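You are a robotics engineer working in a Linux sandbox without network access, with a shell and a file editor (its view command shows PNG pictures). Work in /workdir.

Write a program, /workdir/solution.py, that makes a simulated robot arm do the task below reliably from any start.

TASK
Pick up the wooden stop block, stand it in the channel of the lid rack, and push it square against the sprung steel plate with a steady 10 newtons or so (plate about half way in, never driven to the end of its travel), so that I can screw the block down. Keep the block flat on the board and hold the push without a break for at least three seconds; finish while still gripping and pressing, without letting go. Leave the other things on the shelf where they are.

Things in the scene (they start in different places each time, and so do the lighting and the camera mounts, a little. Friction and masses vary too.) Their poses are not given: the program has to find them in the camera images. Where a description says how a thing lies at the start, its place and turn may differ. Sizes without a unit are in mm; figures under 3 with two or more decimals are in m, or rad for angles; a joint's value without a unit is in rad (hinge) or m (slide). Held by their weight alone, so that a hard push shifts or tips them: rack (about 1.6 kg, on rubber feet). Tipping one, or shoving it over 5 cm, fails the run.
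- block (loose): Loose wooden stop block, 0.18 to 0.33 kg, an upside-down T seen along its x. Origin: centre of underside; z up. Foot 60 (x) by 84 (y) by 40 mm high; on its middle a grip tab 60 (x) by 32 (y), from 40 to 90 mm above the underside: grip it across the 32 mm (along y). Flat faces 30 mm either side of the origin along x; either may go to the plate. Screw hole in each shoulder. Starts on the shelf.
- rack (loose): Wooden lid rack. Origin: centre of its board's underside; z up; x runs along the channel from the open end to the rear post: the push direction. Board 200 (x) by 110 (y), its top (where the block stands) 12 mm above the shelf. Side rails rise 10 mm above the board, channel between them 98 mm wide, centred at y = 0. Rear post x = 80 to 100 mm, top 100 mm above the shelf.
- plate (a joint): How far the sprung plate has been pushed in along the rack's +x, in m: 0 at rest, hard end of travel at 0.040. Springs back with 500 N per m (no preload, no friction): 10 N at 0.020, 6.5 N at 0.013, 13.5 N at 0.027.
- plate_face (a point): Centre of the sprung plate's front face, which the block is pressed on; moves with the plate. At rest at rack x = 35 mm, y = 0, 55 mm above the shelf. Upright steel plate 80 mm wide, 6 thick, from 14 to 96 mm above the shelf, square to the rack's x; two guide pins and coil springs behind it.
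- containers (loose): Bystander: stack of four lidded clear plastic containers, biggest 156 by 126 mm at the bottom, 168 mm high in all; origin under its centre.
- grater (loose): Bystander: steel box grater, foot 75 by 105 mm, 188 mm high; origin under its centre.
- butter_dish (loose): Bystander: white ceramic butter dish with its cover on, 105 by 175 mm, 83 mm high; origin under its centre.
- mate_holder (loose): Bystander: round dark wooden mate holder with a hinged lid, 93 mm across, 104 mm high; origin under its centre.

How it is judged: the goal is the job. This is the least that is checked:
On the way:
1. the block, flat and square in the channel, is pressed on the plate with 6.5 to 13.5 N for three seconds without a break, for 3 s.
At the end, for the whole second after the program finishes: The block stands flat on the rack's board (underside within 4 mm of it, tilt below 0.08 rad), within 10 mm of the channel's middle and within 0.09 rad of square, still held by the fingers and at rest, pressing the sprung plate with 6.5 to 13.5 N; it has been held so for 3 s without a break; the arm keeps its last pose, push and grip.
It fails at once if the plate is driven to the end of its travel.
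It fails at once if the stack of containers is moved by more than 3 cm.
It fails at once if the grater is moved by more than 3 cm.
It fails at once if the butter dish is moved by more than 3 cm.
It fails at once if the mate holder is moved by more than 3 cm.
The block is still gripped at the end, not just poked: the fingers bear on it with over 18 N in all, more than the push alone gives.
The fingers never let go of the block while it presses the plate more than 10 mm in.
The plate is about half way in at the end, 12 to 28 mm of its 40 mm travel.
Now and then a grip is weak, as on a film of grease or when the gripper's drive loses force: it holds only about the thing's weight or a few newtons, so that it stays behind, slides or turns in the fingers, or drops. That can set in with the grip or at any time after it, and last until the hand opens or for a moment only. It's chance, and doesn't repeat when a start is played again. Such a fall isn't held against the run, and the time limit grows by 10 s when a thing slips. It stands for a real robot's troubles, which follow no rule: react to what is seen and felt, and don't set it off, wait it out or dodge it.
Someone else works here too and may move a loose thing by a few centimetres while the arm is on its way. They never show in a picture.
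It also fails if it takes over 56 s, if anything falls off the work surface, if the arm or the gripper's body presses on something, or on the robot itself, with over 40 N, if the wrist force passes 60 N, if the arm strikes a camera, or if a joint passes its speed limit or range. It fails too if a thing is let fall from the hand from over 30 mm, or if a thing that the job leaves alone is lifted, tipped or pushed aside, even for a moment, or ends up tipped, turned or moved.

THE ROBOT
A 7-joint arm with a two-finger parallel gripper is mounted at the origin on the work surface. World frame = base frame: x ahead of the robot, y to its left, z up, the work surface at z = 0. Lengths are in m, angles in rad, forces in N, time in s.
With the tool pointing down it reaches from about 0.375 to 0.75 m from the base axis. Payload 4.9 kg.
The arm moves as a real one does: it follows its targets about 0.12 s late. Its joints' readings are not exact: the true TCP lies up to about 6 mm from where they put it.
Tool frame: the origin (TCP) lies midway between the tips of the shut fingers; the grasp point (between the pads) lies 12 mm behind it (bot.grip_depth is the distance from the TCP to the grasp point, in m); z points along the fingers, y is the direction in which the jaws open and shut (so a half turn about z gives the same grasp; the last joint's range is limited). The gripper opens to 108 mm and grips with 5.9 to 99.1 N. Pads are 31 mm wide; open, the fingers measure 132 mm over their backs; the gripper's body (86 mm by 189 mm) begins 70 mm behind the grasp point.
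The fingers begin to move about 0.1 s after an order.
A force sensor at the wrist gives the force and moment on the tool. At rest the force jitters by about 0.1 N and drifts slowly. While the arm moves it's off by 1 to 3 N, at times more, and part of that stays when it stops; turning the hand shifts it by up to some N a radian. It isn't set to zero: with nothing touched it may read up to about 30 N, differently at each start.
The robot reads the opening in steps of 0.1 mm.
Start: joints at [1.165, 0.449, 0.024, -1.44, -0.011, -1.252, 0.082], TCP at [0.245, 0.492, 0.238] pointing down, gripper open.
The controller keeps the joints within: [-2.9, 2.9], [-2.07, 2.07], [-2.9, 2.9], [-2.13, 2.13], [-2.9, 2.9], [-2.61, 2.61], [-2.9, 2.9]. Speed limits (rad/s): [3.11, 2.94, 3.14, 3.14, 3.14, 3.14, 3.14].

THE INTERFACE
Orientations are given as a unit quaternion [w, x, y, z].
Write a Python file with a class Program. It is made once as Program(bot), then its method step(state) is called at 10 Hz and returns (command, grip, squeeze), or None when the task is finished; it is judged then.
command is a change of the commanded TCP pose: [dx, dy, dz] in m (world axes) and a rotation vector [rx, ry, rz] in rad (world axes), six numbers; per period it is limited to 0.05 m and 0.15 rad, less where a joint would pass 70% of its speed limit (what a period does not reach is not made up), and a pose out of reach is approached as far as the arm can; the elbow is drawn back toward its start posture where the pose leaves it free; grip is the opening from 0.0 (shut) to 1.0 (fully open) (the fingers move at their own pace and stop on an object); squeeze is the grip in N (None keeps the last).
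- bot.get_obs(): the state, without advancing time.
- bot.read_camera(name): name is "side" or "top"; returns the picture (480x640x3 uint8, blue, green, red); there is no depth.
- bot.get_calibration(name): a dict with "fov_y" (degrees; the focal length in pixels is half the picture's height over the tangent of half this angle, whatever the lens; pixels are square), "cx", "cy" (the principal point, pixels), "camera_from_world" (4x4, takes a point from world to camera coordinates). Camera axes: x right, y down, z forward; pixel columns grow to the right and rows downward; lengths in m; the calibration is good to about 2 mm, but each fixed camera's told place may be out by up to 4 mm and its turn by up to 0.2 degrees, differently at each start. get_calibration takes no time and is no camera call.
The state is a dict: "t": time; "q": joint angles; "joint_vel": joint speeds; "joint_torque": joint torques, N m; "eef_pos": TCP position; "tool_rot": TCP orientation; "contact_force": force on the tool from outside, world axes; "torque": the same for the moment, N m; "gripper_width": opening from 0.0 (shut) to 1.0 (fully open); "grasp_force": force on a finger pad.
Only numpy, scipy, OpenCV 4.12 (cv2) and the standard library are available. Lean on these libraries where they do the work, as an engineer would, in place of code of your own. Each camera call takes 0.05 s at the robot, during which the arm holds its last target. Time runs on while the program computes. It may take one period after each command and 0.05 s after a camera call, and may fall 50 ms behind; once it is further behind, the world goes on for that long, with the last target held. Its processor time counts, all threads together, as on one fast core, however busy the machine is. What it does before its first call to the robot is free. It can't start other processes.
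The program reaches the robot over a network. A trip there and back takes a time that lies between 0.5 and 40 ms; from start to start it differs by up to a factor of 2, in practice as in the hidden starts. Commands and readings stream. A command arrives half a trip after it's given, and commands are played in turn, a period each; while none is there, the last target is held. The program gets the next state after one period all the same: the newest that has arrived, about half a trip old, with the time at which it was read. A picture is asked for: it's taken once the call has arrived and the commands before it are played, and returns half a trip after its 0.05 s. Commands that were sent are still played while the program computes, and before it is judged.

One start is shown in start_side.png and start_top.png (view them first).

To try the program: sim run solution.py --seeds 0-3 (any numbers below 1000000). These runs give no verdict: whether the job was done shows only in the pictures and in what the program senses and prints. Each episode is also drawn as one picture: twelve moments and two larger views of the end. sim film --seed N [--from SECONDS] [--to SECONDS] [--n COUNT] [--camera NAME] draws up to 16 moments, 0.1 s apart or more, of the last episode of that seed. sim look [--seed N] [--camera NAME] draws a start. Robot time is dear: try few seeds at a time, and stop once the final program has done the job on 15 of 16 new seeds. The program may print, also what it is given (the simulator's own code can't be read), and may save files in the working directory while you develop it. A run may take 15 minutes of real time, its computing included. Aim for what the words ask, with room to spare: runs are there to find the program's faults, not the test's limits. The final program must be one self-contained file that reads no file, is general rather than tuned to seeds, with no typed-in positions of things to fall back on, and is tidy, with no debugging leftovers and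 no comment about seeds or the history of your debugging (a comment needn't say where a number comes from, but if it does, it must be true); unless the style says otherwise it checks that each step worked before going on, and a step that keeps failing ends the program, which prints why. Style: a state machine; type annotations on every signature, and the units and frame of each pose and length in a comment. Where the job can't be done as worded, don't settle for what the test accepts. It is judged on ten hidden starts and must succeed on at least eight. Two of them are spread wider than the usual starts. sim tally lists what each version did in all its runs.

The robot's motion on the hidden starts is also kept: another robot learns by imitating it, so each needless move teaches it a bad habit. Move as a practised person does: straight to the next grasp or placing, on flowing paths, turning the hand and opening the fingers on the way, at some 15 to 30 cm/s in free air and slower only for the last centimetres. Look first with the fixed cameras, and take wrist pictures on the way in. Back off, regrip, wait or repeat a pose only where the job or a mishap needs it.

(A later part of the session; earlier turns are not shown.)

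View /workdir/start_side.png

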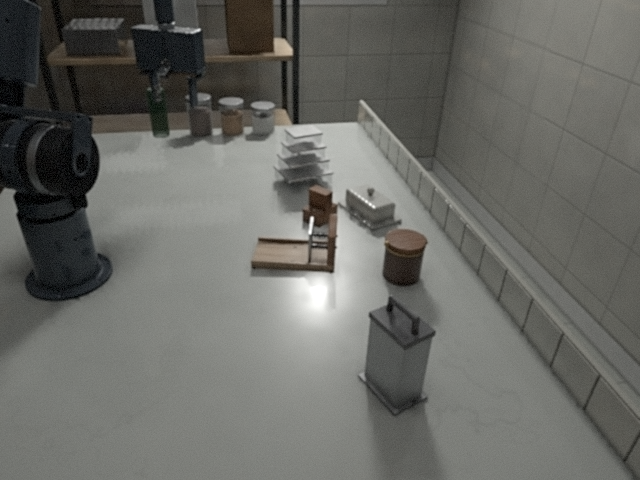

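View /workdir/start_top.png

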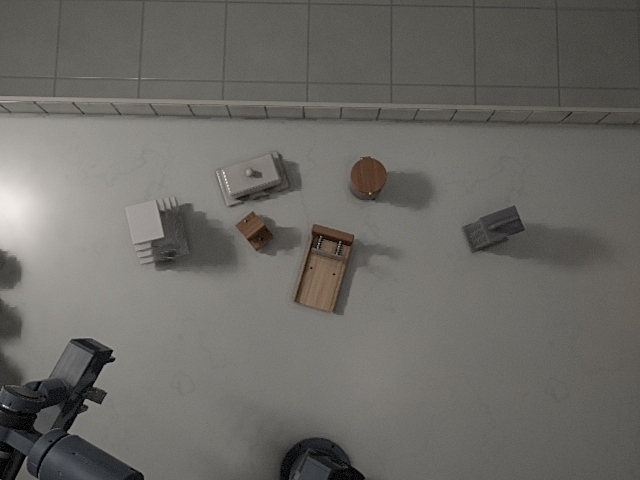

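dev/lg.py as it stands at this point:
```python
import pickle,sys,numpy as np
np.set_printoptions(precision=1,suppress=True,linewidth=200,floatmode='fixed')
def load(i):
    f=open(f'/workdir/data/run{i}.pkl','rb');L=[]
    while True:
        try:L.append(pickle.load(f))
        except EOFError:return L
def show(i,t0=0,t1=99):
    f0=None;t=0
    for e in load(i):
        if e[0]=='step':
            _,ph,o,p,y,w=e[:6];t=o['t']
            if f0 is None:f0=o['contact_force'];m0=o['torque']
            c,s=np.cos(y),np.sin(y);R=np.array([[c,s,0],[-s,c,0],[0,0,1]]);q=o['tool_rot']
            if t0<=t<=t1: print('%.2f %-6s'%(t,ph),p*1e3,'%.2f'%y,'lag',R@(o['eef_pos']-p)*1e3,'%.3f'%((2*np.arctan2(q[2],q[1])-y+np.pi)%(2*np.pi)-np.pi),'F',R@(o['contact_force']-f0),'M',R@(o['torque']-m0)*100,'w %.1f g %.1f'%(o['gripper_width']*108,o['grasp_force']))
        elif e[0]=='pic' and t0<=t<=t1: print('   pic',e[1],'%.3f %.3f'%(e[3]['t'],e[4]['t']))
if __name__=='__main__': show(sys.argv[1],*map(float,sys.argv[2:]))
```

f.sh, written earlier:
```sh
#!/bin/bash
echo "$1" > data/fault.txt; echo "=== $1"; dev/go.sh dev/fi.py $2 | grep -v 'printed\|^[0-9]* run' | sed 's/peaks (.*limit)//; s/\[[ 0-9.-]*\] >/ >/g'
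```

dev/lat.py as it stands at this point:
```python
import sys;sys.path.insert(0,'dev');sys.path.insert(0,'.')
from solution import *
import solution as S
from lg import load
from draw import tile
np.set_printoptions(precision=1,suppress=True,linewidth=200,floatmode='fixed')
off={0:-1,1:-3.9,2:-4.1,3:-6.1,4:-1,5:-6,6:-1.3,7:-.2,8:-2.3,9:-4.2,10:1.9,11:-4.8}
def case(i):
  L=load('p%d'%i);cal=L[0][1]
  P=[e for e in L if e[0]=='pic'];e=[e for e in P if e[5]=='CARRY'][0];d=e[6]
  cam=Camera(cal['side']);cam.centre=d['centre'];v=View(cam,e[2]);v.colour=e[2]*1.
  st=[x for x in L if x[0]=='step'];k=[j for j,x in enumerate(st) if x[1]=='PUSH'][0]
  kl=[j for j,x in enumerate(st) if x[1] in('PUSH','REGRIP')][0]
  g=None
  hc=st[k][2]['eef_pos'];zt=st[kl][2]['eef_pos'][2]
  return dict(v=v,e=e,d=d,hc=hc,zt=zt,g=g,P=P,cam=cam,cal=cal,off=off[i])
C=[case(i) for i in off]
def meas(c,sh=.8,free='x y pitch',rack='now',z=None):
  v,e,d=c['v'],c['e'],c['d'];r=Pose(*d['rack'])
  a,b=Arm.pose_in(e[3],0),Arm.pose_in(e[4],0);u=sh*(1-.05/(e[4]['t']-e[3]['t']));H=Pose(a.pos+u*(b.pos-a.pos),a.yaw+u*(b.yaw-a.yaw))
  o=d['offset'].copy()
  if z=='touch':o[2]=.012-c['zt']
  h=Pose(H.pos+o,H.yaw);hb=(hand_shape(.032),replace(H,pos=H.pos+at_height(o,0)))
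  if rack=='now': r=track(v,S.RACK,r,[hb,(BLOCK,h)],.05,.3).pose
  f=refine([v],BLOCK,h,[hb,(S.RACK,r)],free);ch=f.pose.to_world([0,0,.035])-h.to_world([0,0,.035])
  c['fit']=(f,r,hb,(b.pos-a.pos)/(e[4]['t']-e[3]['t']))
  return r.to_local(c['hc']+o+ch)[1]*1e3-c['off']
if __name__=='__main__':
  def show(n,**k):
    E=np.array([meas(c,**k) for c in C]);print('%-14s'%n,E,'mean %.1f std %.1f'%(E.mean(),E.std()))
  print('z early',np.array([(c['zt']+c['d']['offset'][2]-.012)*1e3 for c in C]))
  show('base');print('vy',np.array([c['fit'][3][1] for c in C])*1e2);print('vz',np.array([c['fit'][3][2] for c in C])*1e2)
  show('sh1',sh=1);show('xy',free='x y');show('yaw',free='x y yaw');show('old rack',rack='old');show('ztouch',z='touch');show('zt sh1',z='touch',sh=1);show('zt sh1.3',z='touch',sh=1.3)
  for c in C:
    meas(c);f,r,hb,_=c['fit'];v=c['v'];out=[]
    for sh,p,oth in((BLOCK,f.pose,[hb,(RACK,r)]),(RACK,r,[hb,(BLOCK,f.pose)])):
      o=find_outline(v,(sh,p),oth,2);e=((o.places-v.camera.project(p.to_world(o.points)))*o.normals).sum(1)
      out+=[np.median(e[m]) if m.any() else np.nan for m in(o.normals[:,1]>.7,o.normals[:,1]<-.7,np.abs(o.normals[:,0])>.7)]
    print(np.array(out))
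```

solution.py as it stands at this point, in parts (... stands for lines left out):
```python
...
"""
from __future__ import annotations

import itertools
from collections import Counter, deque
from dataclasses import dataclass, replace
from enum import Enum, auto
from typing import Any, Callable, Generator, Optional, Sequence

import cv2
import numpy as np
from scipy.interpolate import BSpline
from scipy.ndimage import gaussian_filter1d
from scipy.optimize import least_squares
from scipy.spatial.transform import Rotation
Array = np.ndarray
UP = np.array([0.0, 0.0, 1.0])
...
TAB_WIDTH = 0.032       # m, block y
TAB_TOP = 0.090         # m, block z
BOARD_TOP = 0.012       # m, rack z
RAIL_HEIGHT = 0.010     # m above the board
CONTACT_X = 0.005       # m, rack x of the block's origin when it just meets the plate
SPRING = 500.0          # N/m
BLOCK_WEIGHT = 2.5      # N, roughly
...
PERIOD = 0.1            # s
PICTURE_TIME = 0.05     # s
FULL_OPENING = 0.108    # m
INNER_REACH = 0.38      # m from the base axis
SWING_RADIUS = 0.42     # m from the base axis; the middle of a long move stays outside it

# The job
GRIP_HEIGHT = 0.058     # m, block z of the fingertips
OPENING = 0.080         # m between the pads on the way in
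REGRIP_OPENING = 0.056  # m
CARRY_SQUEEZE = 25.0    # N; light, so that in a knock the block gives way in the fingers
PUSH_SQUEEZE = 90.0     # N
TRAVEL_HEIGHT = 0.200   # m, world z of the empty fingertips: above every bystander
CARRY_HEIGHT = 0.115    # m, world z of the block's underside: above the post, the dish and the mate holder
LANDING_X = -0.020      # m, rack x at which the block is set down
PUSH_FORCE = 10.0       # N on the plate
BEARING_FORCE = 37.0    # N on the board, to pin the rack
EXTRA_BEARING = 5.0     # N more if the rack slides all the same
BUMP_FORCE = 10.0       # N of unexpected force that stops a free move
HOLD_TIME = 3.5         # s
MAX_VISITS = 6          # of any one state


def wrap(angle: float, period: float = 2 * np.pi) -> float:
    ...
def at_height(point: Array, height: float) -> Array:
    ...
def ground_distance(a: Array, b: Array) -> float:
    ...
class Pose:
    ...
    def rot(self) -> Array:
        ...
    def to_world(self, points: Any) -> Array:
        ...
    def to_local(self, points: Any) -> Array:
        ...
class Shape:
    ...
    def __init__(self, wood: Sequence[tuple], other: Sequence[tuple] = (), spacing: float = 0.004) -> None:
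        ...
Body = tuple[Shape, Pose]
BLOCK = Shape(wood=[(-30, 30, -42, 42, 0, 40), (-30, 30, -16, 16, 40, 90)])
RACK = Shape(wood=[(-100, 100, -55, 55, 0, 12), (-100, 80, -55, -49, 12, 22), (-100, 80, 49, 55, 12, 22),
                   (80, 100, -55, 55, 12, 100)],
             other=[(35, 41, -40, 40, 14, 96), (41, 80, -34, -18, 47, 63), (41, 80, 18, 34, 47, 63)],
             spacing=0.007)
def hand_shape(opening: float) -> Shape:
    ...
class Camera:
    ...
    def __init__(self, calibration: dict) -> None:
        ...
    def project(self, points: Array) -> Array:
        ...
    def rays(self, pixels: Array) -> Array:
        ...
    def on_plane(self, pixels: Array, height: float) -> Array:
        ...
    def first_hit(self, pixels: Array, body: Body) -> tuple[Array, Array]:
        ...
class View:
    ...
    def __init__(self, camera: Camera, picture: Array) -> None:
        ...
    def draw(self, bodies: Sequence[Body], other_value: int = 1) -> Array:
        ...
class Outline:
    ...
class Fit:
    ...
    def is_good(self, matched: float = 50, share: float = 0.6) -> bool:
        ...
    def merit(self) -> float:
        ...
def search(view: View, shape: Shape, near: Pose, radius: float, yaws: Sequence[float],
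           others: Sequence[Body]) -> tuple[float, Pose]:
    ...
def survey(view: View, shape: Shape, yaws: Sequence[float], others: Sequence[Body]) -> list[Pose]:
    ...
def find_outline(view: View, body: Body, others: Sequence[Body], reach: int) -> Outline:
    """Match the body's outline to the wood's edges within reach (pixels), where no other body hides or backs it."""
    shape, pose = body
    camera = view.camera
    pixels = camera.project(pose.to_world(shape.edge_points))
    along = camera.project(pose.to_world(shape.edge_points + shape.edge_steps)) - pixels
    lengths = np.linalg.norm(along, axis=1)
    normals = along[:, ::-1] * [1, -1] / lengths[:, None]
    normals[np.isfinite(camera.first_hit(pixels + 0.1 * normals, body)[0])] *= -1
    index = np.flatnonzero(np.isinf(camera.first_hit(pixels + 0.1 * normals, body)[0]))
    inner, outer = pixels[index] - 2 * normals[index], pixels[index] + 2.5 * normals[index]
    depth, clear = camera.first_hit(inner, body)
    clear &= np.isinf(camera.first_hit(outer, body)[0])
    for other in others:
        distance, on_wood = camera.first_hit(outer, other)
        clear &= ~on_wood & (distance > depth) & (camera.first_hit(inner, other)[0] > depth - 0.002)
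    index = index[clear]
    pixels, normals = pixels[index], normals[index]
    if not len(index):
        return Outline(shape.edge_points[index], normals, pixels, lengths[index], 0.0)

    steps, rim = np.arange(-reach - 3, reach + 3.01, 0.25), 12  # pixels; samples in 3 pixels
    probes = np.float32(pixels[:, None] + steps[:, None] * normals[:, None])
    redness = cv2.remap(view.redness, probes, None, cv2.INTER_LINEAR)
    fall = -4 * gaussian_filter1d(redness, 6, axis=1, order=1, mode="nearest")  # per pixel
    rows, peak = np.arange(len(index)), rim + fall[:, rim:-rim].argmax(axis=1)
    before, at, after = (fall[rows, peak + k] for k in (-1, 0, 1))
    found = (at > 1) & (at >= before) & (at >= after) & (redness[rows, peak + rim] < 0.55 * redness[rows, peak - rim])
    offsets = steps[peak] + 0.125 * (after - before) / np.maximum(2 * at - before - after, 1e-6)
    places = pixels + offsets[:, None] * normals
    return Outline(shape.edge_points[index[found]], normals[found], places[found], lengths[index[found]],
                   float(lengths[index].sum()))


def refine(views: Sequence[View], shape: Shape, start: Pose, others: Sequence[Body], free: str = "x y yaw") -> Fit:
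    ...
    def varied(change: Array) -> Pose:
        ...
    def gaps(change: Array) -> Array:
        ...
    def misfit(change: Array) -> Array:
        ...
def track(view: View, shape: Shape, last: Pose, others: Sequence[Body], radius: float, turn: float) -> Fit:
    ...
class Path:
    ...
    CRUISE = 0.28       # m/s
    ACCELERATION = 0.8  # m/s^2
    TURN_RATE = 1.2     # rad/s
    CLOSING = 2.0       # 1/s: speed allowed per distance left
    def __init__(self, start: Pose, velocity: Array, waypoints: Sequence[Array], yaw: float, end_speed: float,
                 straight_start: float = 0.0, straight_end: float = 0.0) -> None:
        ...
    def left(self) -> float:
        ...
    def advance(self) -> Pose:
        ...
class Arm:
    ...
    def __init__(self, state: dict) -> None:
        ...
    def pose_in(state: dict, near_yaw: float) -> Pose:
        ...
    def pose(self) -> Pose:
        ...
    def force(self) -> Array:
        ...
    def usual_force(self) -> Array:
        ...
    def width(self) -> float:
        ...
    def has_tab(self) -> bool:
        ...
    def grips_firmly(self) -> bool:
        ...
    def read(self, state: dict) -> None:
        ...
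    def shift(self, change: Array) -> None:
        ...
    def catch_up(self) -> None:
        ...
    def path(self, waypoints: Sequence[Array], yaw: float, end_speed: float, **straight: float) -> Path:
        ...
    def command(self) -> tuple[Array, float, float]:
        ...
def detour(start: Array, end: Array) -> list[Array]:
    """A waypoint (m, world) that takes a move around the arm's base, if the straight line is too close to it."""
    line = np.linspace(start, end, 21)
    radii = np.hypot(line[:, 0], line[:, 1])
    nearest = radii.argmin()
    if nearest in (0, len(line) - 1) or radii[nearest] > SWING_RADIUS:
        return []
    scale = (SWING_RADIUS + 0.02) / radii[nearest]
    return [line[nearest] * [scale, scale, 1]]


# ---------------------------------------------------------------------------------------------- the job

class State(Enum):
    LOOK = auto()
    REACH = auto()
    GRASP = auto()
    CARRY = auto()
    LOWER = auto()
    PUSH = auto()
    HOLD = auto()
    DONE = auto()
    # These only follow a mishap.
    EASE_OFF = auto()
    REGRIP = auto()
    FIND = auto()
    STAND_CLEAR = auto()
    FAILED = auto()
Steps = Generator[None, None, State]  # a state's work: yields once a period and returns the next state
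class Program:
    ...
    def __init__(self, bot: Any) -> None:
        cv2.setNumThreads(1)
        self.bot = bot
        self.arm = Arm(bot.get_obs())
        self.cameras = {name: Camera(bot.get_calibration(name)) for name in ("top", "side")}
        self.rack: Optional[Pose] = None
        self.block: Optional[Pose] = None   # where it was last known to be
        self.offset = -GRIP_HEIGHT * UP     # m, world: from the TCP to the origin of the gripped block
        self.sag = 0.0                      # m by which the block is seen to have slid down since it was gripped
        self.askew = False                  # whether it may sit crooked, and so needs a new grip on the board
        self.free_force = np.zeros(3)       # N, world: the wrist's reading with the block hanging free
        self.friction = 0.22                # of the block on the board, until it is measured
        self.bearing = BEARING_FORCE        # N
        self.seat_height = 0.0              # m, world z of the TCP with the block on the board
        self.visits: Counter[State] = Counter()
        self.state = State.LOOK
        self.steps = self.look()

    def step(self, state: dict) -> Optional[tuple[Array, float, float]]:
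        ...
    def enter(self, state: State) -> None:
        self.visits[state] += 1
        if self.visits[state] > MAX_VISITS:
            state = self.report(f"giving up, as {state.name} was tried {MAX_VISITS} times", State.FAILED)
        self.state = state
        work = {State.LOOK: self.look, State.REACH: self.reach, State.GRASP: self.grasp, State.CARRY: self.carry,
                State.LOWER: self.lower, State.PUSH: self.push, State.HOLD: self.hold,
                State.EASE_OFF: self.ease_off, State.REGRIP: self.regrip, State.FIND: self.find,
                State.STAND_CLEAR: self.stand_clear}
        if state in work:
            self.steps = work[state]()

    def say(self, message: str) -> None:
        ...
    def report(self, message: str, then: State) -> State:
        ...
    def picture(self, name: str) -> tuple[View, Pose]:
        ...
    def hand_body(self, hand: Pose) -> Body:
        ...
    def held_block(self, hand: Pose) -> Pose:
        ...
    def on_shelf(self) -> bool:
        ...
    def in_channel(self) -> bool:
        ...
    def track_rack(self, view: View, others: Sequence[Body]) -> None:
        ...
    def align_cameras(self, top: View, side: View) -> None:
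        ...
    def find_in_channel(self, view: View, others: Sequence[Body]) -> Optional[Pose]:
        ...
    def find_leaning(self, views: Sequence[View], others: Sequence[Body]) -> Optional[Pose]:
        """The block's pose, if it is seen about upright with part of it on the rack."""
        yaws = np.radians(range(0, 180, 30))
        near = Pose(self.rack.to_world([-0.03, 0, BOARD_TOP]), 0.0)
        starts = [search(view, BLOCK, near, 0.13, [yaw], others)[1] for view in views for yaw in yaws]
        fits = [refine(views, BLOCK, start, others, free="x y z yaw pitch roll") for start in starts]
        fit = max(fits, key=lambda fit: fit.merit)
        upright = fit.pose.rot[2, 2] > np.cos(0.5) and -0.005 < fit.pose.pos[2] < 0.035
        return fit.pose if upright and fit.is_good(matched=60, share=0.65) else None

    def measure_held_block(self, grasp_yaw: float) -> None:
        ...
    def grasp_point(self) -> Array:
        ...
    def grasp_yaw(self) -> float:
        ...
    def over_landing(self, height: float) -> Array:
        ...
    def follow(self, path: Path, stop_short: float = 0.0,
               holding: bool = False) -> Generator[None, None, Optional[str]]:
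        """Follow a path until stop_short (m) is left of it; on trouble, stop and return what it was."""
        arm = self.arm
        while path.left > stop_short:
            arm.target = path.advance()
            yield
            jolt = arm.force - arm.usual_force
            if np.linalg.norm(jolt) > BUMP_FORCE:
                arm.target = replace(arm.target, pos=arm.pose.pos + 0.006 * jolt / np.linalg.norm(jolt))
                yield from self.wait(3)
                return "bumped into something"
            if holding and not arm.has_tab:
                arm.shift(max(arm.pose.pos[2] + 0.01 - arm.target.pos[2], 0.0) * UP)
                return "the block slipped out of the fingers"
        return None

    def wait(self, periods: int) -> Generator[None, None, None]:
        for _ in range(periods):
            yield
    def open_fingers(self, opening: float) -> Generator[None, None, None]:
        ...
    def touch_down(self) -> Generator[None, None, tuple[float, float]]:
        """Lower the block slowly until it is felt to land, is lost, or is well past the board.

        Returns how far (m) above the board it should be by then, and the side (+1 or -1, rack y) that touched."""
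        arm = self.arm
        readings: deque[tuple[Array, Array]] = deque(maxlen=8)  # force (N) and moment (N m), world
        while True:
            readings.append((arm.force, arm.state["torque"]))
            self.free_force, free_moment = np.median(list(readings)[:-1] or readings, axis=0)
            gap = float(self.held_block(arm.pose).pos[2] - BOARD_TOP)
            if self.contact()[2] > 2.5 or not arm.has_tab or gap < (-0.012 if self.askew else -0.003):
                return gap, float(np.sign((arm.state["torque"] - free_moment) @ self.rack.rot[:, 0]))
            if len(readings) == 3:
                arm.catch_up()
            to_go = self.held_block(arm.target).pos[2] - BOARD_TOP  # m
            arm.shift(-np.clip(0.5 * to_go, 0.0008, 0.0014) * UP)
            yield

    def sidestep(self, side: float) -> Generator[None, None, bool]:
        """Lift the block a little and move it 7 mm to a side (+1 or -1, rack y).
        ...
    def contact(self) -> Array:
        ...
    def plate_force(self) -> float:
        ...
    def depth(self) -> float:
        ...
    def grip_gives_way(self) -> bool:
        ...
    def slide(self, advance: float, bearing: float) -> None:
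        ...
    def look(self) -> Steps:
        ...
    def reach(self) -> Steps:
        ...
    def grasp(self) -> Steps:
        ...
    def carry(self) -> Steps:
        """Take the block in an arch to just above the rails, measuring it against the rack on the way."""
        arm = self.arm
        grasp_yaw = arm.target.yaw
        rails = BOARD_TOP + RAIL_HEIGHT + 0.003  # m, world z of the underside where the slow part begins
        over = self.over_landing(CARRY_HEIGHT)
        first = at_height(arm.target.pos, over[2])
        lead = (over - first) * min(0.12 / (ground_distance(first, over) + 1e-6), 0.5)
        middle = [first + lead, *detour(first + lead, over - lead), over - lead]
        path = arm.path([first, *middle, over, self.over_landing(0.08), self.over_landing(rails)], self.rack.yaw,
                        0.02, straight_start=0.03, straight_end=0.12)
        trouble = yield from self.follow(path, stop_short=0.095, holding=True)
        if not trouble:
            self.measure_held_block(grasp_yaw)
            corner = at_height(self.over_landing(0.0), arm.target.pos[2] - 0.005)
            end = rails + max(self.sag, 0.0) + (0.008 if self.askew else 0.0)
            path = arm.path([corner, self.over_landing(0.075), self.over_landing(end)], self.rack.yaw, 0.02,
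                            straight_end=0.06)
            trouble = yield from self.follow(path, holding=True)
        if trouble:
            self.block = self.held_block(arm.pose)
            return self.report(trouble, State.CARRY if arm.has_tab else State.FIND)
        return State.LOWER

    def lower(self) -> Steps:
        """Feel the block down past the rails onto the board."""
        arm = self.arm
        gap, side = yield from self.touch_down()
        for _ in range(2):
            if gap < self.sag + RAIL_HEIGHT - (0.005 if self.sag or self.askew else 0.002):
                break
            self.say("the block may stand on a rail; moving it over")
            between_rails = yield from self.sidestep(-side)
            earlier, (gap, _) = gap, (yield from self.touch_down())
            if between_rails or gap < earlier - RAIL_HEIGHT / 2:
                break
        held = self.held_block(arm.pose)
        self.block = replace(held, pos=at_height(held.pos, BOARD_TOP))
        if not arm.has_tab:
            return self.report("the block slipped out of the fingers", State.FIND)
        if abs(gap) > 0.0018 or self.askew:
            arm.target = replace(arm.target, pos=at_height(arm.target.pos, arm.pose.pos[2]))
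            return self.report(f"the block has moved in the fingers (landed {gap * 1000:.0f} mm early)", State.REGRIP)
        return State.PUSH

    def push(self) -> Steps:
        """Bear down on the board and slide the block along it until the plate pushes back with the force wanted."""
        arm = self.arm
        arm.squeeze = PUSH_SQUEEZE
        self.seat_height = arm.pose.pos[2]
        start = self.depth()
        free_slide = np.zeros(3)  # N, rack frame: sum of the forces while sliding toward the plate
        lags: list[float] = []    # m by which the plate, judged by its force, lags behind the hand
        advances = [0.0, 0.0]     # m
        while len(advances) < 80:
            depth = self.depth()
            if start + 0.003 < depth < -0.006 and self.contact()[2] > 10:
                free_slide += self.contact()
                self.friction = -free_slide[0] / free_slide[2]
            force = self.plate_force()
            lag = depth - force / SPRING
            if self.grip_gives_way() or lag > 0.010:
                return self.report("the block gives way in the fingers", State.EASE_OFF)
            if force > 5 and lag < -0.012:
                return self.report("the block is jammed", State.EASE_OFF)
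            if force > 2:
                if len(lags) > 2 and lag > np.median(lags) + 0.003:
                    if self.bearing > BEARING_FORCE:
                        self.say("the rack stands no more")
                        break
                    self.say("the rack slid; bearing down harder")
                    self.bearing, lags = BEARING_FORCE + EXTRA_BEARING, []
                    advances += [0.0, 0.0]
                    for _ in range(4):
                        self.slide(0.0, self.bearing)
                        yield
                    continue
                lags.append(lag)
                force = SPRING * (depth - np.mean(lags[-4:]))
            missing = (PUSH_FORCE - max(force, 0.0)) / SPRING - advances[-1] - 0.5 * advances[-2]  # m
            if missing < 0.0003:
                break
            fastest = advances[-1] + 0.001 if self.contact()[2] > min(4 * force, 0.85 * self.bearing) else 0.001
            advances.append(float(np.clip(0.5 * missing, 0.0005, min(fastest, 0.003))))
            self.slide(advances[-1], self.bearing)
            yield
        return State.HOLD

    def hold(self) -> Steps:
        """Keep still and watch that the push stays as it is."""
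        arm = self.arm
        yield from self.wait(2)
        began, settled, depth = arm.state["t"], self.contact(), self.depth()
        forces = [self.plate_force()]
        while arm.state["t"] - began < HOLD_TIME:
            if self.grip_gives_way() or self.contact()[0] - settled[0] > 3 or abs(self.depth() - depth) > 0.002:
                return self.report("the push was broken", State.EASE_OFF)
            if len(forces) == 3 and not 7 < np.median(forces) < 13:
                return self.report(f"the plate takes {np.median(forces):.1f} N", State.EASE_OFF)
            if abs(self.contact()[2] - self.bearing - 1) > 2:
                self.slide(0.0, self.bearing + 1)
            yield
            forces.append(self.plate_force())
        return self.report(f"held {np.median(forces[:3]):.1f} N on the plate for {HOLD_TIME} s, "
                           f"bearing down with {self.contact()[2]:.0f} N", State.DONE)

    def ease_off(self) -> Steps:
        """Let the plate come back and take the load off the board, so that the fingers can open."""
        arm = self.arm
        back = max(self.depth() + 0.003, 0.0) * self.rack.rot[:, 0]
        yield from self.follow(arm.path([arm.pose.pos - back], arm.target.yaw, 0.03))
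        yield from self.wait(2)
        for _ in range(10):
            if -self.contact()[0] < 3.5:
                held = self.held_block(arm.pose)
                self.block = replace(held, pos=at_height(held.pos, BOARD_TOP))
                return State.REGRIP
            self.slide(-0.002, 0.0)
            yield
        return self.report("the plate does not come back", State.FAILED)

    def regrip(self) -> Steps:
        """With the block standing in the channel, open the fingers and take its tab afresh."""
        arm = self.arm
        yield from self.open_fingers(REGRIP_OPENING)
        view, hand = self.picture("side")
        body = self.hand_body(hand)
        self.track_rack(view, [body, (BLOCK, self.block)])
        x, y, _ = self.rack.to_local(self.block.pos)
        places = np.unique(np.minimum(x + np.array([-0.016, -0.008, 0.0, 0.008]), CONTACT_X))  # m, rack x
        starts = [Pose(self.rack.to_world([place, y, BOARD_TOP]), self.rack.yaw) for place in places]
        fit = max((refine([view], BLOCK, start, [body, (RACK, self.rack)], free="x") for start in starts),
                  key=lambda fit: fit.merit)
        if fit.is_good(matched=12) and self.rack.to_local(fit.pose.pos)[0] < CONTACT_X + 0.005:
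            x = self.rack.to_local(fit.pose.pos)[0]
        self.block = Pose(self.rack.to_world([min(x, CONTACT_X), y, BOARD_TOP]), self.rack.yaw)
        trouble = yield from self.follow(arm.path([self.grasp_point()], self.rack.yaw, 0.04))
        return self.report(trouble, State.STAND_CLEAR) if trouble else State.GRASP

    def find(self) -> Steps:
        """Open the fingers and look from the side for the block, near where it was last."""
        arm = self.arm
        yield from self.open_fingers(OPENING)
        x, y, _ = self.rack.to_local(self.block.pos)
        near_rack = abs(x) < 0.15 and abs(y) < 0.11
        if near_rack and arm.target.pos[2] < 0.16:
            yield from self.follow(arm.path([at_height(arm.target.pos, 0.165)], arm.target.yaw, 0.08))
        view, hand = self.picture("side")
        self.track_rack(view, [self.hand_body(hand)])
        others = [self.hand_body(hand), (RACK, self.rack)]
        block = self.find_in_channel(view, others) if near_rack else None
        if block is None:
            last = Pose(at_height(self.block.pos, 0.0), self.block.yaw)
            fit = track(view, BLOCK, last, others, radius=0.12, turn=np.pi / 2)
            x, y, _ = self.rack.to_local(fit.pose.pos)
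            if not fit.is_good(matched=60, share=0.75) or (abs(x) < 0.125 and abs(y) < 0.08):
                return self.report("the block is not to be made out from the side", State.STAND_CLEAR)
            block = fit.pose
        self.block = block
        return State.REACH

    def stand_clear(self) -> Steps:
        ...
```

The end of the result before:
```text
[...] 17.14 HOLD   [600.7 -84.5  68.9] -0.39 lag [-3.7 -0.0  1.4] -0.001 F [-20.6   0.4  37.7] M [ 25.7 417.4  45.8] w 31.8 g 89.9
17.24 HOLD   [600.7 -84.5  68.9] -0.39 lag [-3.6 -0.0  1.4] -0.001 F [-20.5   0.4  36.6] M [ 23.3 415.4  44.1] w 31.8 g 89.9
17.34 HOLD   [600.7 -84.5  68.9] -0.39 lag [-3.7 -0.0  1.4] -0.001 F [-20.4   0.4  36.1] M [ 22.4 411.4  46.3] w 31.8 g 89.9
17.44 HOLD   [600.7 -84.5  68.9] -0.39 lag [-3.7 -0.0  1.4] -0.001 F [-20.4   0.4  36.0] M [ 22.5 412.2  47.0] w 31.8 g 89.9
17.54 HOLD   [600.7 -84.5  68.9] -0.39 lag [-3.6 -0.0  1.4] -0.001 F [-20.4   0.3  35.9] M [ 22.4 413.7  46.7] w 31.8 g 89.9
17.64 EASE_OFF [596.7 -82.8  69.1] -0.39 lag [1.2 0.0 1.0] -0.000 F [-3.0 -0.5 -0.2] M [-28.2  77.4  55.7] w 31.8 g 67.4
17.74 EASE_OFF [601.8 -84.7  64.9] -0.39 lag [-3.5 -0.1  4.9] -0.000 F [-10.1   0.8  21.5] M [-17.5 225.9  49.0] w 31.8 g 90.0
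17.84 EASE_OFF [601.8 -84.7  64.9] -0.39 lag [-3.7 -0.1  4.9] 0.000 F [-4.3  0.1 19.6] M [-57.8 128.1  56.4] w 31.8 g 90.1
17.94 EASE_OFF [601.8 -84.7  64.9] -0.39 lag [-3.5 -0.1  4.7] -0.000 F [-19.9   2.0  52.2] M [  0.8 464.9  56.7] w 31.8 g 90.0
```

```bash
cd /workdir && cat > dev/edit1.py <<'EOF'
import re
s=open('/workdir/solution.py').read()
def rep(a,b):
    global s
    assert s.count(a)==1,(s.count(a),a)
    s=s.replace(a,b)
def between(a,b,new):
    global s
    i=s.index(a);j=s.index(b,i) if b else len(s)
    s=s[:i]+new+s[j:]
rep("Any, Callable, Generator","Any, Generator")
rep("EXTRA_BEARING = 5.0 ","EXTRA_BEARING = 4.0 ")
rep("""        distance, on_wood = camera.first_hit(outer, other)
        clear &= ~on_wood & (distance > depth) & (camera.first_hit(inner, other)[0] > depth - 0.002)
""","""        for probes in (inner, outer):
            distance, on_wood = camera.first_hit(probes, other)
            clear &= ~on_wood & (distance > depth - 0.002)
""")
rep("fit.is_good(matched=60, share=0.65)","fit.is_good(matched=80, share=0.75)")
rep("""    EASE_OFF = auto()
""","""    BEAR_DOWN = auto()
    EASE_OFF = auto()
""")
rep("""        self.bearing = BEARING_FORCE        # N
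""","""        self.push_force = PUSH_FORCE        # N
        self.bearing = BEARING_FORCE        # N
""")
between("        work = {State.LOOK","    def say(",'''        if state not in (State.DONE, State.FAILED):
            self.steps = getattr(self, state.name.lower())()

''')
rep('''class State(Enum):
''','''class State(Enum):
    """Each state's work is the Program method of the same name."""
''')
between("        arm = self.arm\n        while path.left > stop_short:","    def wait(",'''        arm = self.arm
        was_firm = arm.grips_firmly
        while path.left > stop_short:
            arm.target = path.advance()
            yield
            if np.linalg.norm(arm.force - arm.usual_force) > BUMP_FORCE:
                back = -arm.velocity / (np.linalg.norm(arm.velocity) + 1e-6)
                arm.target = replace(arm.target, pos=arm.pose.pos + 0.008 * back)
                yield from self.wait(arm.forces.maxlen)
                return "bumped into something"
            if holding and (not arm.has_tab or (was_firm and not arm.grips_firmly)):
                arm.shift(max(arm.pose.pos[2] + 0.005 - arm.target.pos[2], 0.0) * UP)  # keep off a fallen block
                yield from self.wait(2)
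                return "the grip gave way"
        return None

''')
rep('''            return self.report(trouble, State.CARRY if arm.has_tab else State.FIND)
''','''            return self.report(trouble, State.CARRY if arm.has_tab else State.FIND)
''')
between("        if abs(gap) > 0.0018 or self.askew:","    def push(",'''        if abs(gap) > 0.0018 or self.askew or not arm.grips_firmly:
            arm.target = replace(arm.target, pos=at_height(arm.target.pos, arm.pose.pos[2]))
            return self.report(f"the block needs a new grip (it landed {gap * 1000:.0f} mm early)",
                               State.FIND if self.askew else State.REGRIP)
        return State.PUSH

''')
between("            if force > 2:\n","            if missing < 0.0003:",'''            if force < 2 or depth < -0.008:
                lags.clear()
            elif len(lags) > 2 and lag > np.median(lags) + 0.003:
                return self.report("the rack slid", State.BEAR_DOWN)
            else:
                lags.append(lag)
                force = SPRING * (depth - np.mean(lags[-4:]))
            missing = (self.push_force - max(force, 0.0)) / SPRING - advances[-1] - 0.5 * advances[-2]  # m
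''')
between("    def hold(","    def find(self)",'''    def hold(self) -> Steps:
        """Keep still and watch that the push stays as it is."""
        arm = self.arm
        yield from self.wait(2)
        began = arm.state["t"]
        forces: deque[float] = deque(maxlen=5)  # N
        while True:
            forces.append(self.plate_force())
            force = float(np.median(forces))
            if self.grip_gives_way() or forces[-1] < 5 or self.contact()[2] < self.bearing / 2:
                return self.report("the push was broken", State.EASE_OFF)
            if len(forces) > 2 and force > 13:
                return self.report(f"the push has risen to {force:.1f} N", State.EASE_OFF)
            if len(forces) > 2 and force < max(self.push_force - 1.5, 7.0):
                return self.report(f"the push has fallen to {force:.1f} N", State.BEAR_DOWN)
            if arm.state["t"] - began >= HOLD_TIME:
                return self.report(f"held {force:.1f} N on the plate for {HOLD_TIME} s, "
                                   f"bearing down with {self.contact()[2]:.0f} N", State.DONE)
            if abs(self.contact()[2] - self.bearing - 1) > 2:
                self.slide(0.0, self.bearing + 1)
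            yield

    def bear_down(self) -> Steps:
        """Pin a rack that has slid more firmly, and ask a little less of it."""
        self.bearing, self.push_force = BEARING_FORCE + EXTRA_BEARING, max(self.push_force - 0.6, 8.0)
        for _ in range(12):
            if self.grip_gives_way():
                return self.report("the block gives way in the fingers", State.EASE_OFF)
            if self.contact()[2] > self.bearing - 1.5:
                break
            self.slide(0.0, self.bearing + 2)
            yield
        return State.PUSH

    def ease_off(self) -> Steps:
        """Let the plate come back and take the load off the board, so that the fingers can open."""
        arm = self.arm
        back = max(self.depth() + 0.004, 0.004) * self.rack.rot[:, 0]
        path = arm.path([arm.pose.pos - back + 0.001 * UP], arm.target.yaw, 0.04)
        while path.left > 0:
            arm.target = path.advance()
            yield
        yield from self.wait(3)
        for _ in range(10):
            if -self.contact()[0] < 4:
                self.block = self.held_block(arm.pose)
                return State.FIND
            self.slide(-0.002, 0.0)
            yield
        return self.report("the plate does not come back", State.FAILED)

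    def regrip(self) -> Steps:
        """With the block standing in the channel, open the fingers and take its tab afresh."""
        arm = self.arm
        yield from self.open_fingers(REGRIP_OPENING)
        trouble = yield from self.follow(arm.path([self.grasp_point()], self.rack.yaw, 0.04))
        return self.report(trouble, State.FIND) if trouble else State.GRASP

''')
rep("REGRIP_OPENING = 0.056","REGRIP_OPENING = 0.048")
open('/workdir/solution.py','w').write(s)
EOF
python3 dev/edit1.py && python3 -c "import solution" && dev/f.sh "dict(kind='open',state='HOLD',n=10,len=1,w=.0325)" 27 && dev/f.sh "dict(kind='weak',state='PUSH',n=12,len=999)" 23
```

```text
=== dict(kind='open',state='HOLD',n=10,len=1,w=.0325)
seed 27: ran (35.93 s, 0.45 s of it while the program computed)
  : {'wrist_N': 46.48, 'joint_speed': 0.23}; upsets: ['block was moved 32 mm at 2.2 s']
       FAULT at 11.6 [27. -0. 11.]
    11.8 s, HOLD: the push was broken
    20.8 s, PUSH: the rack slid
    21.6 s, PUSH: the rack slid
    21.8 s, PUSH: the block gives way in the fingers
    34.5 s, HOLD: held 8.8 N on the plate for 3.5 s, bearing down with 43 N
       0.0 REACH > 4.2 GRASP > 4.6 CARRY > 7.4 LOWER > 8.6 PUSH > 10.7 HOLD > 11.8 EASE_OFF > 12.6 FIND > 13.9 REACH > 15.2 GRASP > 15.6 CARRY > 17.7 LOWER > 18.9 PUSH > 20.8 BEAR_DOWN > 21.3 PUSH > 21.8 EASE_OFF > 22.6 FIND > 23.9 REACH > 25.1 GRASP > 25.5 CARRY > 27.5 LOWER > 28.7 PUSH > 30.7 HOLD > 34.5 DONE
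      END rack moved [-0.2  0.2] depth 16.5 seen 15.1 (24 0.55) mu 0.210 [-17.8  -0.2  42.9]
seed 27 drawn, picture: /workdir/pics/film_101_27.png
=== dict(kind='weak',state='PUSH',n=12,len=999)
seed 23: ran (19.47 s, 0.4 s of it while the program computed)
  : {'wrist_N': 44.35, 'joint_speed': 0.24}; upsets: ['block was moved 27 mm at 1.5 s']
       FAULT at 9.3 [ 5. -0. 12.]
    9.4 s, PUSH: the block gives way in the fingers
    18.1 s, HOLD: held 9.3 N on the plate for 3.5 s, bearing down with 38 N
       0.0 REACH > 3.4 GRASP > 3.8 CARRY > 7.1 LOWER > 8.2 PUSH > 9.4 EASE_OFF > 10.0 FIND > 11.3 REACH > 12.5 GRASP > 12.9 PUSH > 14.4 HOLD > 18.1 DONE
      END rack moved [ 0.2 -0.1] depth 21.5 seen 21.4 (21 0.63) mu 0.293 [-20.6   0.6  38.1]
seed 23 drawn, picture: /workdir/pics/film_102_23.png
```

```bash
cd /workdir && python3 dev/lg.py 27 11.3 13 | cut -c1-170; python3 dev/lg.py 27 18.7 22.2 | cut -c1-170;  python3 dev/lg.py 27 28.5 32 | cut -c1-170
```

View /workdir/pics/film_101_27.png

```text
11.32 HOLD   [677.3 126.2  65.4] -0.18 lag [-1.4 -0.1  3.3] 0.001 F [-18.9  -0.7  41.7] M [-78.9 378.1   6.5] w 31.8 g 90.1
11.43 HOLD   [677.3 126.2  65.5] -0.18 lag [-1.4 -0.1  3.2] 0.001 F [-17.2  -0.6  38.3] M [-81.8 326.8   7.3] w 31.8 g 90.1
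11.53 HOLD   [677.3 126.2  65.6] -0.18 lag [-1.1 -0.1  3.2] 0.001 F [-16.8  -0.5  38.0] M [-75.7 330.2   7.3] w 31.8 g 90.1
11.62 HOLD   [677.3 126.2  65.6] -0.18 lag [-1.2 -0.1  3.1] 0.001 F [-17.9  -0.9  37.3] M [-83.7 352.0   7.5] w 31.8 g 90.1
11.72 HOLD   [677.3 126.2  65.6] -0.18 lag [-1.0 -0.1  3.2] 0.001 F [-15.1  -0.2  35.9] M [-74.3 295.0   6.2] w 31.8 g 90.1
11.82 EASE_OFF [673.0 127.0  66.0] -0.18 lag [4.3 0.3 1.3] 0.001 F [-1.7  2.5  4.6] M [25.4 66.9  4.1] w 32.5 g 2.5
11.93 EASE_OFF [665.4 128.5  66.8] -0.18 lag [11.1  0.1 -0.3] 0.001 F [-6.6  0.8 16.5] M [  3.3 154.5  14.6] w 31.6 g 90.5
12.03 EASE_OFF [659.1 129.7  67.4] -0.18 lag [16.6 -0.0 -0.9] 0.000 F [ 0.4  2.7 13.3] M [23.3 29.3  7.0] w 31.6 g 91.7
12.12 EASE_OFF [654.1 130.7  68.0] -0.18 lag [15.7 -0.2 -1.4] 0.000 F [0.0 1.3 6.3] M [2.2 3.4 3.7] w 31.6 g 90.3
12.22 EASE_OFF [650.9 131.3  68.3] -0.18 lag [11.6 -0.7 -1.6] 0.000 F [-0.1  0.3 -0.0] M [-11.8 -10.4   0.5] w 31.5 g 90.0
12.32 EASE_OFF [650.9 131.3  68.3] -0.18 lag [ 5.2 -0.5 -1.4] 0.000 F [-0.4  0.0 -2.6] M [-4.5 -1.9 -1.4] w 31.5 g 90.0
12.43 EASE_OFF [650.9 131.3  68.3] -0.18 lag [ 1.4 -0.2 -0.6] 0.000 F [-0.5  0.3 -2.4] M [-3.9 -0.5 -2.2] w 31.5 g 90.0
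12.53 EASE_OFF [650.9 131.3  68.3] -0.18 lag [ 0.3  0.1 -0.0] 0.000 F [-0.3 -0.2 -2.5] M [-3.5 -5.6 -1.9] w 31.5 g 90.0
12.62 FIND   [650.9 131.3  68.3] -0.18 lag [ 0.3  0.1 -0.1] 0.000 F [-0.2 -0.4 -2.9] M [-4.8 -8.7 -0.7] w 31.5 g 90.0
12.72 FIND   [650.9 131.3  68.3] -0.18 lag [ 0.1  0.0 -0.3] -0.000 F [-0.2 -0.2 -2.8] M [-5.1 -9.2 -1.8] w 32.0 g 25.0
12.82 FIND   [650.9 131.3  68.3] -0.18 lag [ 0.1  0.0 -0.2] -0.000 F [-0.1 -0.1 -0.1] M [-4.1 -1.0 -1.7] w 37.3 g 0.0
12.93 FIND   [650.9 131.3  68.3] -0.18 lag [0.1 0.2 0.1] -0.000 F [-0.1 -0.1  0.1] M [-2.3 -0.9 -1.9] w 49.6 g 0.0
18.78 LOWER  [631.2 133.2  68.5] -0.18 lag [ 0.1 -0.1  1.9] 0.000 F [-0.4  0.0 -2.6] M [-4.0  0.3 -1.3] w 32.1 g 24.9
18.88 PUSH   [632.2 133.1  67.8] -0.18 lag [-0.8 -0.1  2.1] 0.000 F [-2.2  0.3  8.0] M [-2.7 43.7 -2.9] w 32.1 g 24.9
18.98 PUSH   [634.2 132.7  67.3] -0.18 lag [-2.7 -0.1  2.6] -0.000 F [-3.6  0.2 13.1] M [-9.1 81.3 -1.2] w 31.8 g 89.8
19.08 PUSH   [637.2 132.2  66.9] -0.18 lag [-5.2  0.1  3.0] -0.000 F [-4.4 -1.3 18.0] M [-55.9 111.6  -2.0] w 31.8 g 89.8
19.18 PUSH   [640.1 131.7  66.6] -0.18 lag [-6.5  0.3  3.3] -0.000 F [-5.4  0.4 20.8] M [-22.2 136.0  -1.9] w 31.8 g 89.8
19.28 PUSH   [643.1 131.1  66.3] -0.18 lag [-6.8  0.3  3.5] -0.000 F [-6.2  0.1 24.7] M [-23.4 163.3  -0.6] w 31.8 g 89.8
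19.38 PUSH   [646.0 130.6  66.1] -0.18 lag [-6.8  0.3  3.7] -0.000 F [-7.1  0.2 27.6] M [-23.1 177.7  -0.9] w 31.8 g 89.8
19.48 PUSH   [649.0 130.1  66.0] -0.18 lag [-6.7  0.4  3.8] -0.000 F [-7.6  0.2 29.3] M [-23.8 189.8  -0.4] w 31.8 g 89.8
19.58 PUSH   [651.9 129.6  65.9] -0.18 lag [-6.6  0.4  3.9] -0.000 F [-7.6 -0.0 30.3] M [-23.8 195.7  -0.3] w 31.8 g 89.8
19.68 PUSH   [654.9 129.0  65.8] -0.18 lag [-6.6  0.4  3.9] -0.000 F [-7.7 -0.0 31.0] M [-23.2 198.8  -0.7] w 31.8 g 89.8
19.78 PUSH   [657.8 128.5  65.7] -0.18 lag [-6.5  0.4  4.0] -0.000 F [-7.7 -0.1 31.5] M [-24.3 203.2  -0.4] w 31.8 g 89.8
19.88 PUSH   [660.8 128.0  65.7] -0.18 lag [-6.6  0.4  4.0] -0.000 F [-7.5  0.1 31.6] M [-24.2 206.9  -1.2] w 31.8 g 89.8
19.98 PUSH   [663.7 127.5  65.6] -0.18 lag [-6.6  0.5  4.1] -0.000 F [-8.4  0.0 32.5] M [-22.7 224.0  -2.7] w 31.8 g 89.8
20.08 PUSH   [666.7 126.9  65.6] -0.18 lag [-7.0  0.5  4.1] -0.000 F [-10.4   0.1  34.0] M [-20.7 252.6  -8.8] w 31.8 g 89.8
20.18 PUSH   [669.6 126.4  65.6] -0.18 lag [-7.3  0.5  4.1] -0.001 F [-12.2  -0.1  34.6] M [-17.4 278.9 -12.8] w 31.8 g 89.8
20.28 PUSH   [672.6 125.9  65.6] -0.18 lag [-7.7  0.5  4.0] -0.001 F [-13.1  -0.1  35.4] M [-15.8 303.3 -17.2] w 31.8 g 89.8
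20.38 PUSH   [674.3 125.6  65.7] -0.18 lag [-6.8  0.5  4.0] -0.001 F [-14.9  -0.1  35.6] M [-14.9 327.7 -19.8] w 31.8 g 89.8
20.48 PUSH   [675.5 125.4  65.7] -0.18 lag [-5.4  0.6  3.9] -0.001 F [-15.8   0.1  37.1] M [-12.4 356.5 -24.1] w 31.8 g 89.8
20.58 PUSH   [676.6 125.2  65.8] -0.18 lag [-4.5  0.6  3.8] -0.001 F [-16.9  -0.1  37.7] M [-10.5 374.1 -25.5] w 31.8 g 89.8
20.68 PUSH   [677.3 125.1  65.9] -0.18 lag [-4.0  0.6  3.7] -0.001 F [-17.3   0.1  37.2] M [ -9.7 379.9 -25.7] w 31.8 g 89.8
20.78 BEAR_DOWN [677.3 125.1  65.7] -0.18 lag [-2.8  0.7  3.9] -0.000 F [-15.3  -0.8  33.9] M [-10.4 331.5 -17.5] w 31.8 g 89.8
20.88 BEAR_DOWN [677.3 125.1  65.6] -0.18 lag [-1.5  0.8  4.0] -0.000 F [-15.1   0.0  35.0] M [ -7.3 334.1 -13.4] w 31.8 g 89.8
20.98 BEAR_DOWN [677.3 125.1  65.4] -0.18 lag [-1.3  0.7  4.2] -0.000 F [-15.8  -0.2  35.9] M [ -9.2 342.8 -10.9] w 31.8 g 89.8
21.08 BEAR_DOWN [677.3 125.1  65.3] -0.18 lag [-1.3  0.7  4.3] -0.000 F [-15.9  -0.1  36.2] M [ -9.4 346.7 -13.2] w 31.8 g 89.8
21.18 BEAR_DOWN [677.3 125.1  65.2] -0.18 lag [-1.3  0.8  4.3] -0.000 F [-16.2  -0.2  36.8] M [-11.8 354.4 -14.5] w 31.8 g 89.8
21.28 PUSH   [678.3 124.9  65.2] -0.18 lag [-2.3  0.7  4.4] -0.000 F [-16.6  -0.1  37.5] M [-11.3 362.0 -15.7] w 31.8 g 89.8
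21.38 PUSH   [679.7 124.6  65.2] -0.18 lag [-3.6  0.7  4.3] 0.000 F [-17.2  -0.2  38.5] M [ -8.9 372.9 -17.0] w 31.8 g 89.8
21.48 PUSH   [680.3 124.5  65.2] -0.18 lag [-3.9  0.8  4.4] 0.000 F [-17.2  -0.6  37.3] M [-13.7 363.0  -6.9] w 31.8 g 89.8
21.58 PUSH   [681.3 124.4  65.2] -0.18 lag [-3.4  0.8  4.4] 0.000 F [-16.0   0.2  38.4] M [ -6.4 357.1  -0.5] w 31.8 g 89.8
21.68 PUSH   [682.7 124.1  65.2] -0.18 lag [-3.9  0.8  4.4] 0.000 F [-16.2   0.1  38.4] M [ -6.3 361.5   0.7] w 31.8 g 89.8
21.78 EASE_OFF [678.4 125.0  65.9] -0.18 lag [1.3 0.7 3.6] 0.000 F [-15.8   0.2  37.6] M [ -8.5 357.9   2.7] w 31.8 g 89.8
21.88 EASE_OFF [670.1 126.7  67.4] -0.18 lag [10.9  0.5  2.2] 0.000 F [-15.0   0.3  40.0] M [ -4.1 341.1   5.1] w 31.8 g 89.8
21.98 EASE_OFF [663.3 128.1  68.6] -0.18 lag [17.8  0.3  1.0] 0.000 F [-2.6  0.1 33.9] M [-28.2  99.8   0.5] w 31.8 g 89.8
22.08 EASE_OFF [657.7 129.2  69.6] -0.18 lag [18.4 -0.2  0.1] 0.000 F [-0.8  1.3 23.4] M [-2.0 81.2  2.3] w 31.8 g 89.8
22.18 EASE_OFF [652.1 130.4  70.5] -0.18 lag [16.0 -0.5 -0.7] 0.000 F [ 0.4  0.4 10.8] M [-15.2  16.1  -5.0] w 31.8 g 89.8
28.54 LOWER  [639.0 134.3  69.4] -0.17 lag [0.0 0.0 2.0] -0.000 F [-0.2  0.1 -2.4] M [-4.2  0.6 -2.2] w 32.7 g 24.3
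28.64 LOWER  [639.0 134.3  68.6] -0.17 lag [0.1 0.0 1.9] -0.000 F [-0.2 -0.1 -2.5] M [-4.7 -0.4 -2.8] w 32.7 g 24.3
28.74 PUSH   [640.0 134.1  67.8] -0.17 lag [-0.9 -0.0  2.3] -0.000 F [-2.3  0.2  6.8] M [ 3.0 42.0 -1.7] w 32.7 g 24.3
28.84 PUSH   [641.9 133.8  67.2] -0.17 lag [-2.7  0.0  2.9] -0.000 F [-3.7  0.4 13.6] M [ 1.3 76.5 -3.3] w 32.1 g 88.2
28.94 PUSH   [644.9 133.2  66.7] -0.17 lag [-5.1  0.2  3.3] 0.000 F [-4.8 -1.6 18.9] M [-51.6 105.3  -2.3] w 32.1 g 88.2
29.04 PUSH   [647.8 132.7  66.3] -0.17 lag [-6.5  0.5  3.7] -0.000 F [-6.1 -0.2 22.5] M [-32.1 130.8  -2.3] w 32.1 g 88.2
29.14 PUSH   [650.8 132.2  66.0] -0.17 lag [-6.6  0.5  4.0] -0.000 F [-6.6 -0.1 26.6] M [-31.5 150.1  -3.5] w 32.1 g 88.2
29.24 PUSH   [653.7 131.7  65.8] -0.17 lag [-6.6  0.6  4.2] -0.000 F [-7.4 -0.0 29.9] M [-34.2 168.1  -2.4] w 32.1 g 88.2
29.34 PUSH   [656.7 131.2  65.6] -0.17 lag [-6.5  0.6  4.3] -0.000 F [-7.6  0.2 31.6] M [-36.5 177.7  -1.9] w 32.1 g 88.2
29.44 PUSH   [659.7 130.7  65.5] -0.17 lag [-6.4  0.6  4.4] -0.000 F [-7.2 -0.3 32.5] M [-36.6 183.5  -2.2] w 32.1 g 88.2
29.54 PUSH   [662.6 130.2  65.3] -0.17 lag [-6.3  0.7  4.5] -0.000 F [-7.4 -0.2 33.8] M [-38.9 186.5  -2.8] w 32.1 g 88.2
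29.64 PUSH   [665.6 129.7  65.2] -0.17 lag [-6.3  0.6  4.6] -0.000 F [-8.1  0.1 34.2] M [-38.4 192.7  -2.7] w 32.1 g 88.2
29.74 PUSH   [668.5 129.2  65.1] -0.17 lag [-6.2  0.6  4.7] -0.000 F [-8.2  0.1 35.0] M [-40.2 195.8  -2.6] w 32.1 g 88.2
29.84 PUSH   [671.5 128.7  65.1] -0.17 lag [-6.5  0.7  4.7] -0.000 F [-10.3   0.1  36.8] M [-34.2 231.9  -7.4] w 32.1 g 88.2
29.94 PUSH   [674.4 128.1  65.1] -0.17 lag [-6.9  0.7  4.7] -0.000 F [-11.3   0.2  37.6] M [-31.8 263.0 -13.4] w 32.1 g 88.2
30.04 PUSH   [676.8 127.7  65.1] -0.17 lag [-6.6  0.7  4.7] -0.000 F [-13.3  -0.3  38.5] M [-26.7 293.0 -17.3] w 32.1 g 88.1
30.14 PUSH   [678.1 127.5  65.1] -0.17 lag [-5.4  0.8  4.7] -0.001 F [-14.5  -0.5  39.7] M [-25.0 321.5 -22.3] w 32.1 g 88.1
30.24 PUSH   [679.1 127.3  65.2] -0.17 lag [-4.1  0.8  4.6] -0.001 F [-15.7   0.2  41.5] M [-22.7 348.5 -25.9] w 32.1 g 88.1
30.34 PUSH   [679.8 127.2  65.2] -0.17 lag [-3.2  0.8  4.5] -0.001 F [-16.8  -0.3  41.4] M [-20.6 364.0 -29.1] w 32.1 g 88.1
30.44 PUSH   [680.3 127.1  65.3] -0.17 lag [-2.8  0.8  4.4] -0.001 F [-17.0  -0.1  40.7] M [-19.4 371.3 -30.0] w 32.1 g 88.0
30.54 PUSH   [680.8 127.0  65.3] -0.17 lag [-2.6  0.9  4.4] -0.001 F [-17.1  -0.2  40.2] M [-20.9 374.4 -30.8] w 32.1 g 88.0
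30.64 PUSH   [681.3 127.0  65.4] -0.17 lag [-2.7  0.9  4.4] -0.001 F [-17.1  -0.3  39.7] M [-18.9 378.4 -32.8] w 32.1 g 88.0
30.74 HOLD   [681.3 127.0  65.4] -0.17 lag [-2.2  0.9  4.4] -0.001 F [-17.4  -0.1  39.3] M [-18.1 382.4 -33.0] w 32.1 g 88.0
30.84 HOLD   [681.3 127.0  65.4] -0.17 lag [-1.8  0.8  4.4] -0.001 F [-17.8  -0.1  39.6] M [-19.7 385.0 -33.5] w 32.1 g 88.0
30.94 HOLD   [681.3 127.0  65.4] -0.17 lag [-1.6  0.9  4.4] -0.001 F [-17.8  -0.2  39.7] M [-18.8 388.8 -32.7] w 32.1 g 88.0
31.04 HOLD   [681.3 127.0  65.4] -0.17 lag [-1.6  0.9  4.4] -0.001 F [-17.5  -0.4  39.3] M [-18.3 386.4 -32.9] w 32.1 g 88.0
31.14 HOLD   [681.3 127.0  65.4] -0.17 lag [-1.6  0.9  4.4] -0.001 F [-17.7  -0.3  39.4] M [-19.1 384.5 -34.2] w 32.1 g 88.0
31.24 HOLD   [681.3 127.0  65.4] -0.17 lag [-1.6  0.9  4.4] -0.001 F [-17.7  -0.3  39.3] M [-18.4 385.7 -33.4] w 32.1 g 88.0
31.34 HOLD   [681.3 127.0  65.4] -0.17 lag [-1.6  0.8  4.4] -0.001 F [-17.7  -0.4  39.4] M [-19.1 386.1 -35.1] w 32.1 g 88.0
31.44 HOLD   [681.3 127.0  65.4] -0.17 lag [-1.6  0.9  4.4] -0.001 F [-17.6  -0.4  39.6] M [-19.6 387.4 -34.9] w 32.1 g 88.0
31.54 HOLD   [681.3 127.0  65.4] -0.17 lag [-1.6  0.9  4.4] -0.001 F [-17.8  -0.3  39.5] M [-19.9 387.4 -35.2] w 32.1 g 88.0
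31.64 HOLD   [681.3 127.0  65.4] -0.17 lag [-1.6  0.9  4.4] -0.001 F [-17.7  -0.4  39.5] M [-19.6 386.4 -34.7] w 32.1 g 88.0
31.74 HOLD   [681.3 127.0  65.4] -0.17 lag [-1.6  0.9  4.4] -0.001 F [-17.9  -0.3  39.6] M [-18.4 389.4 -35.6] w 32.1 g 88.0
31.84 HOLD   [681.3 127.0  65.4] -0.17 lag [-1.6  0.9  4.4] -0.001 F [-17.8  -0.3  39.7] M [-18.3 388.3 -37.2] w 32.1 g 88.0
31.94 HOLD   [681.3 127.0  65.4] -0.17 lag [-1.6  0.9  4.4] -0.001 F [-17.7  -0.4  39.6] M [-18.8 389.3 -35.5] w 32.1 g 88.0
```

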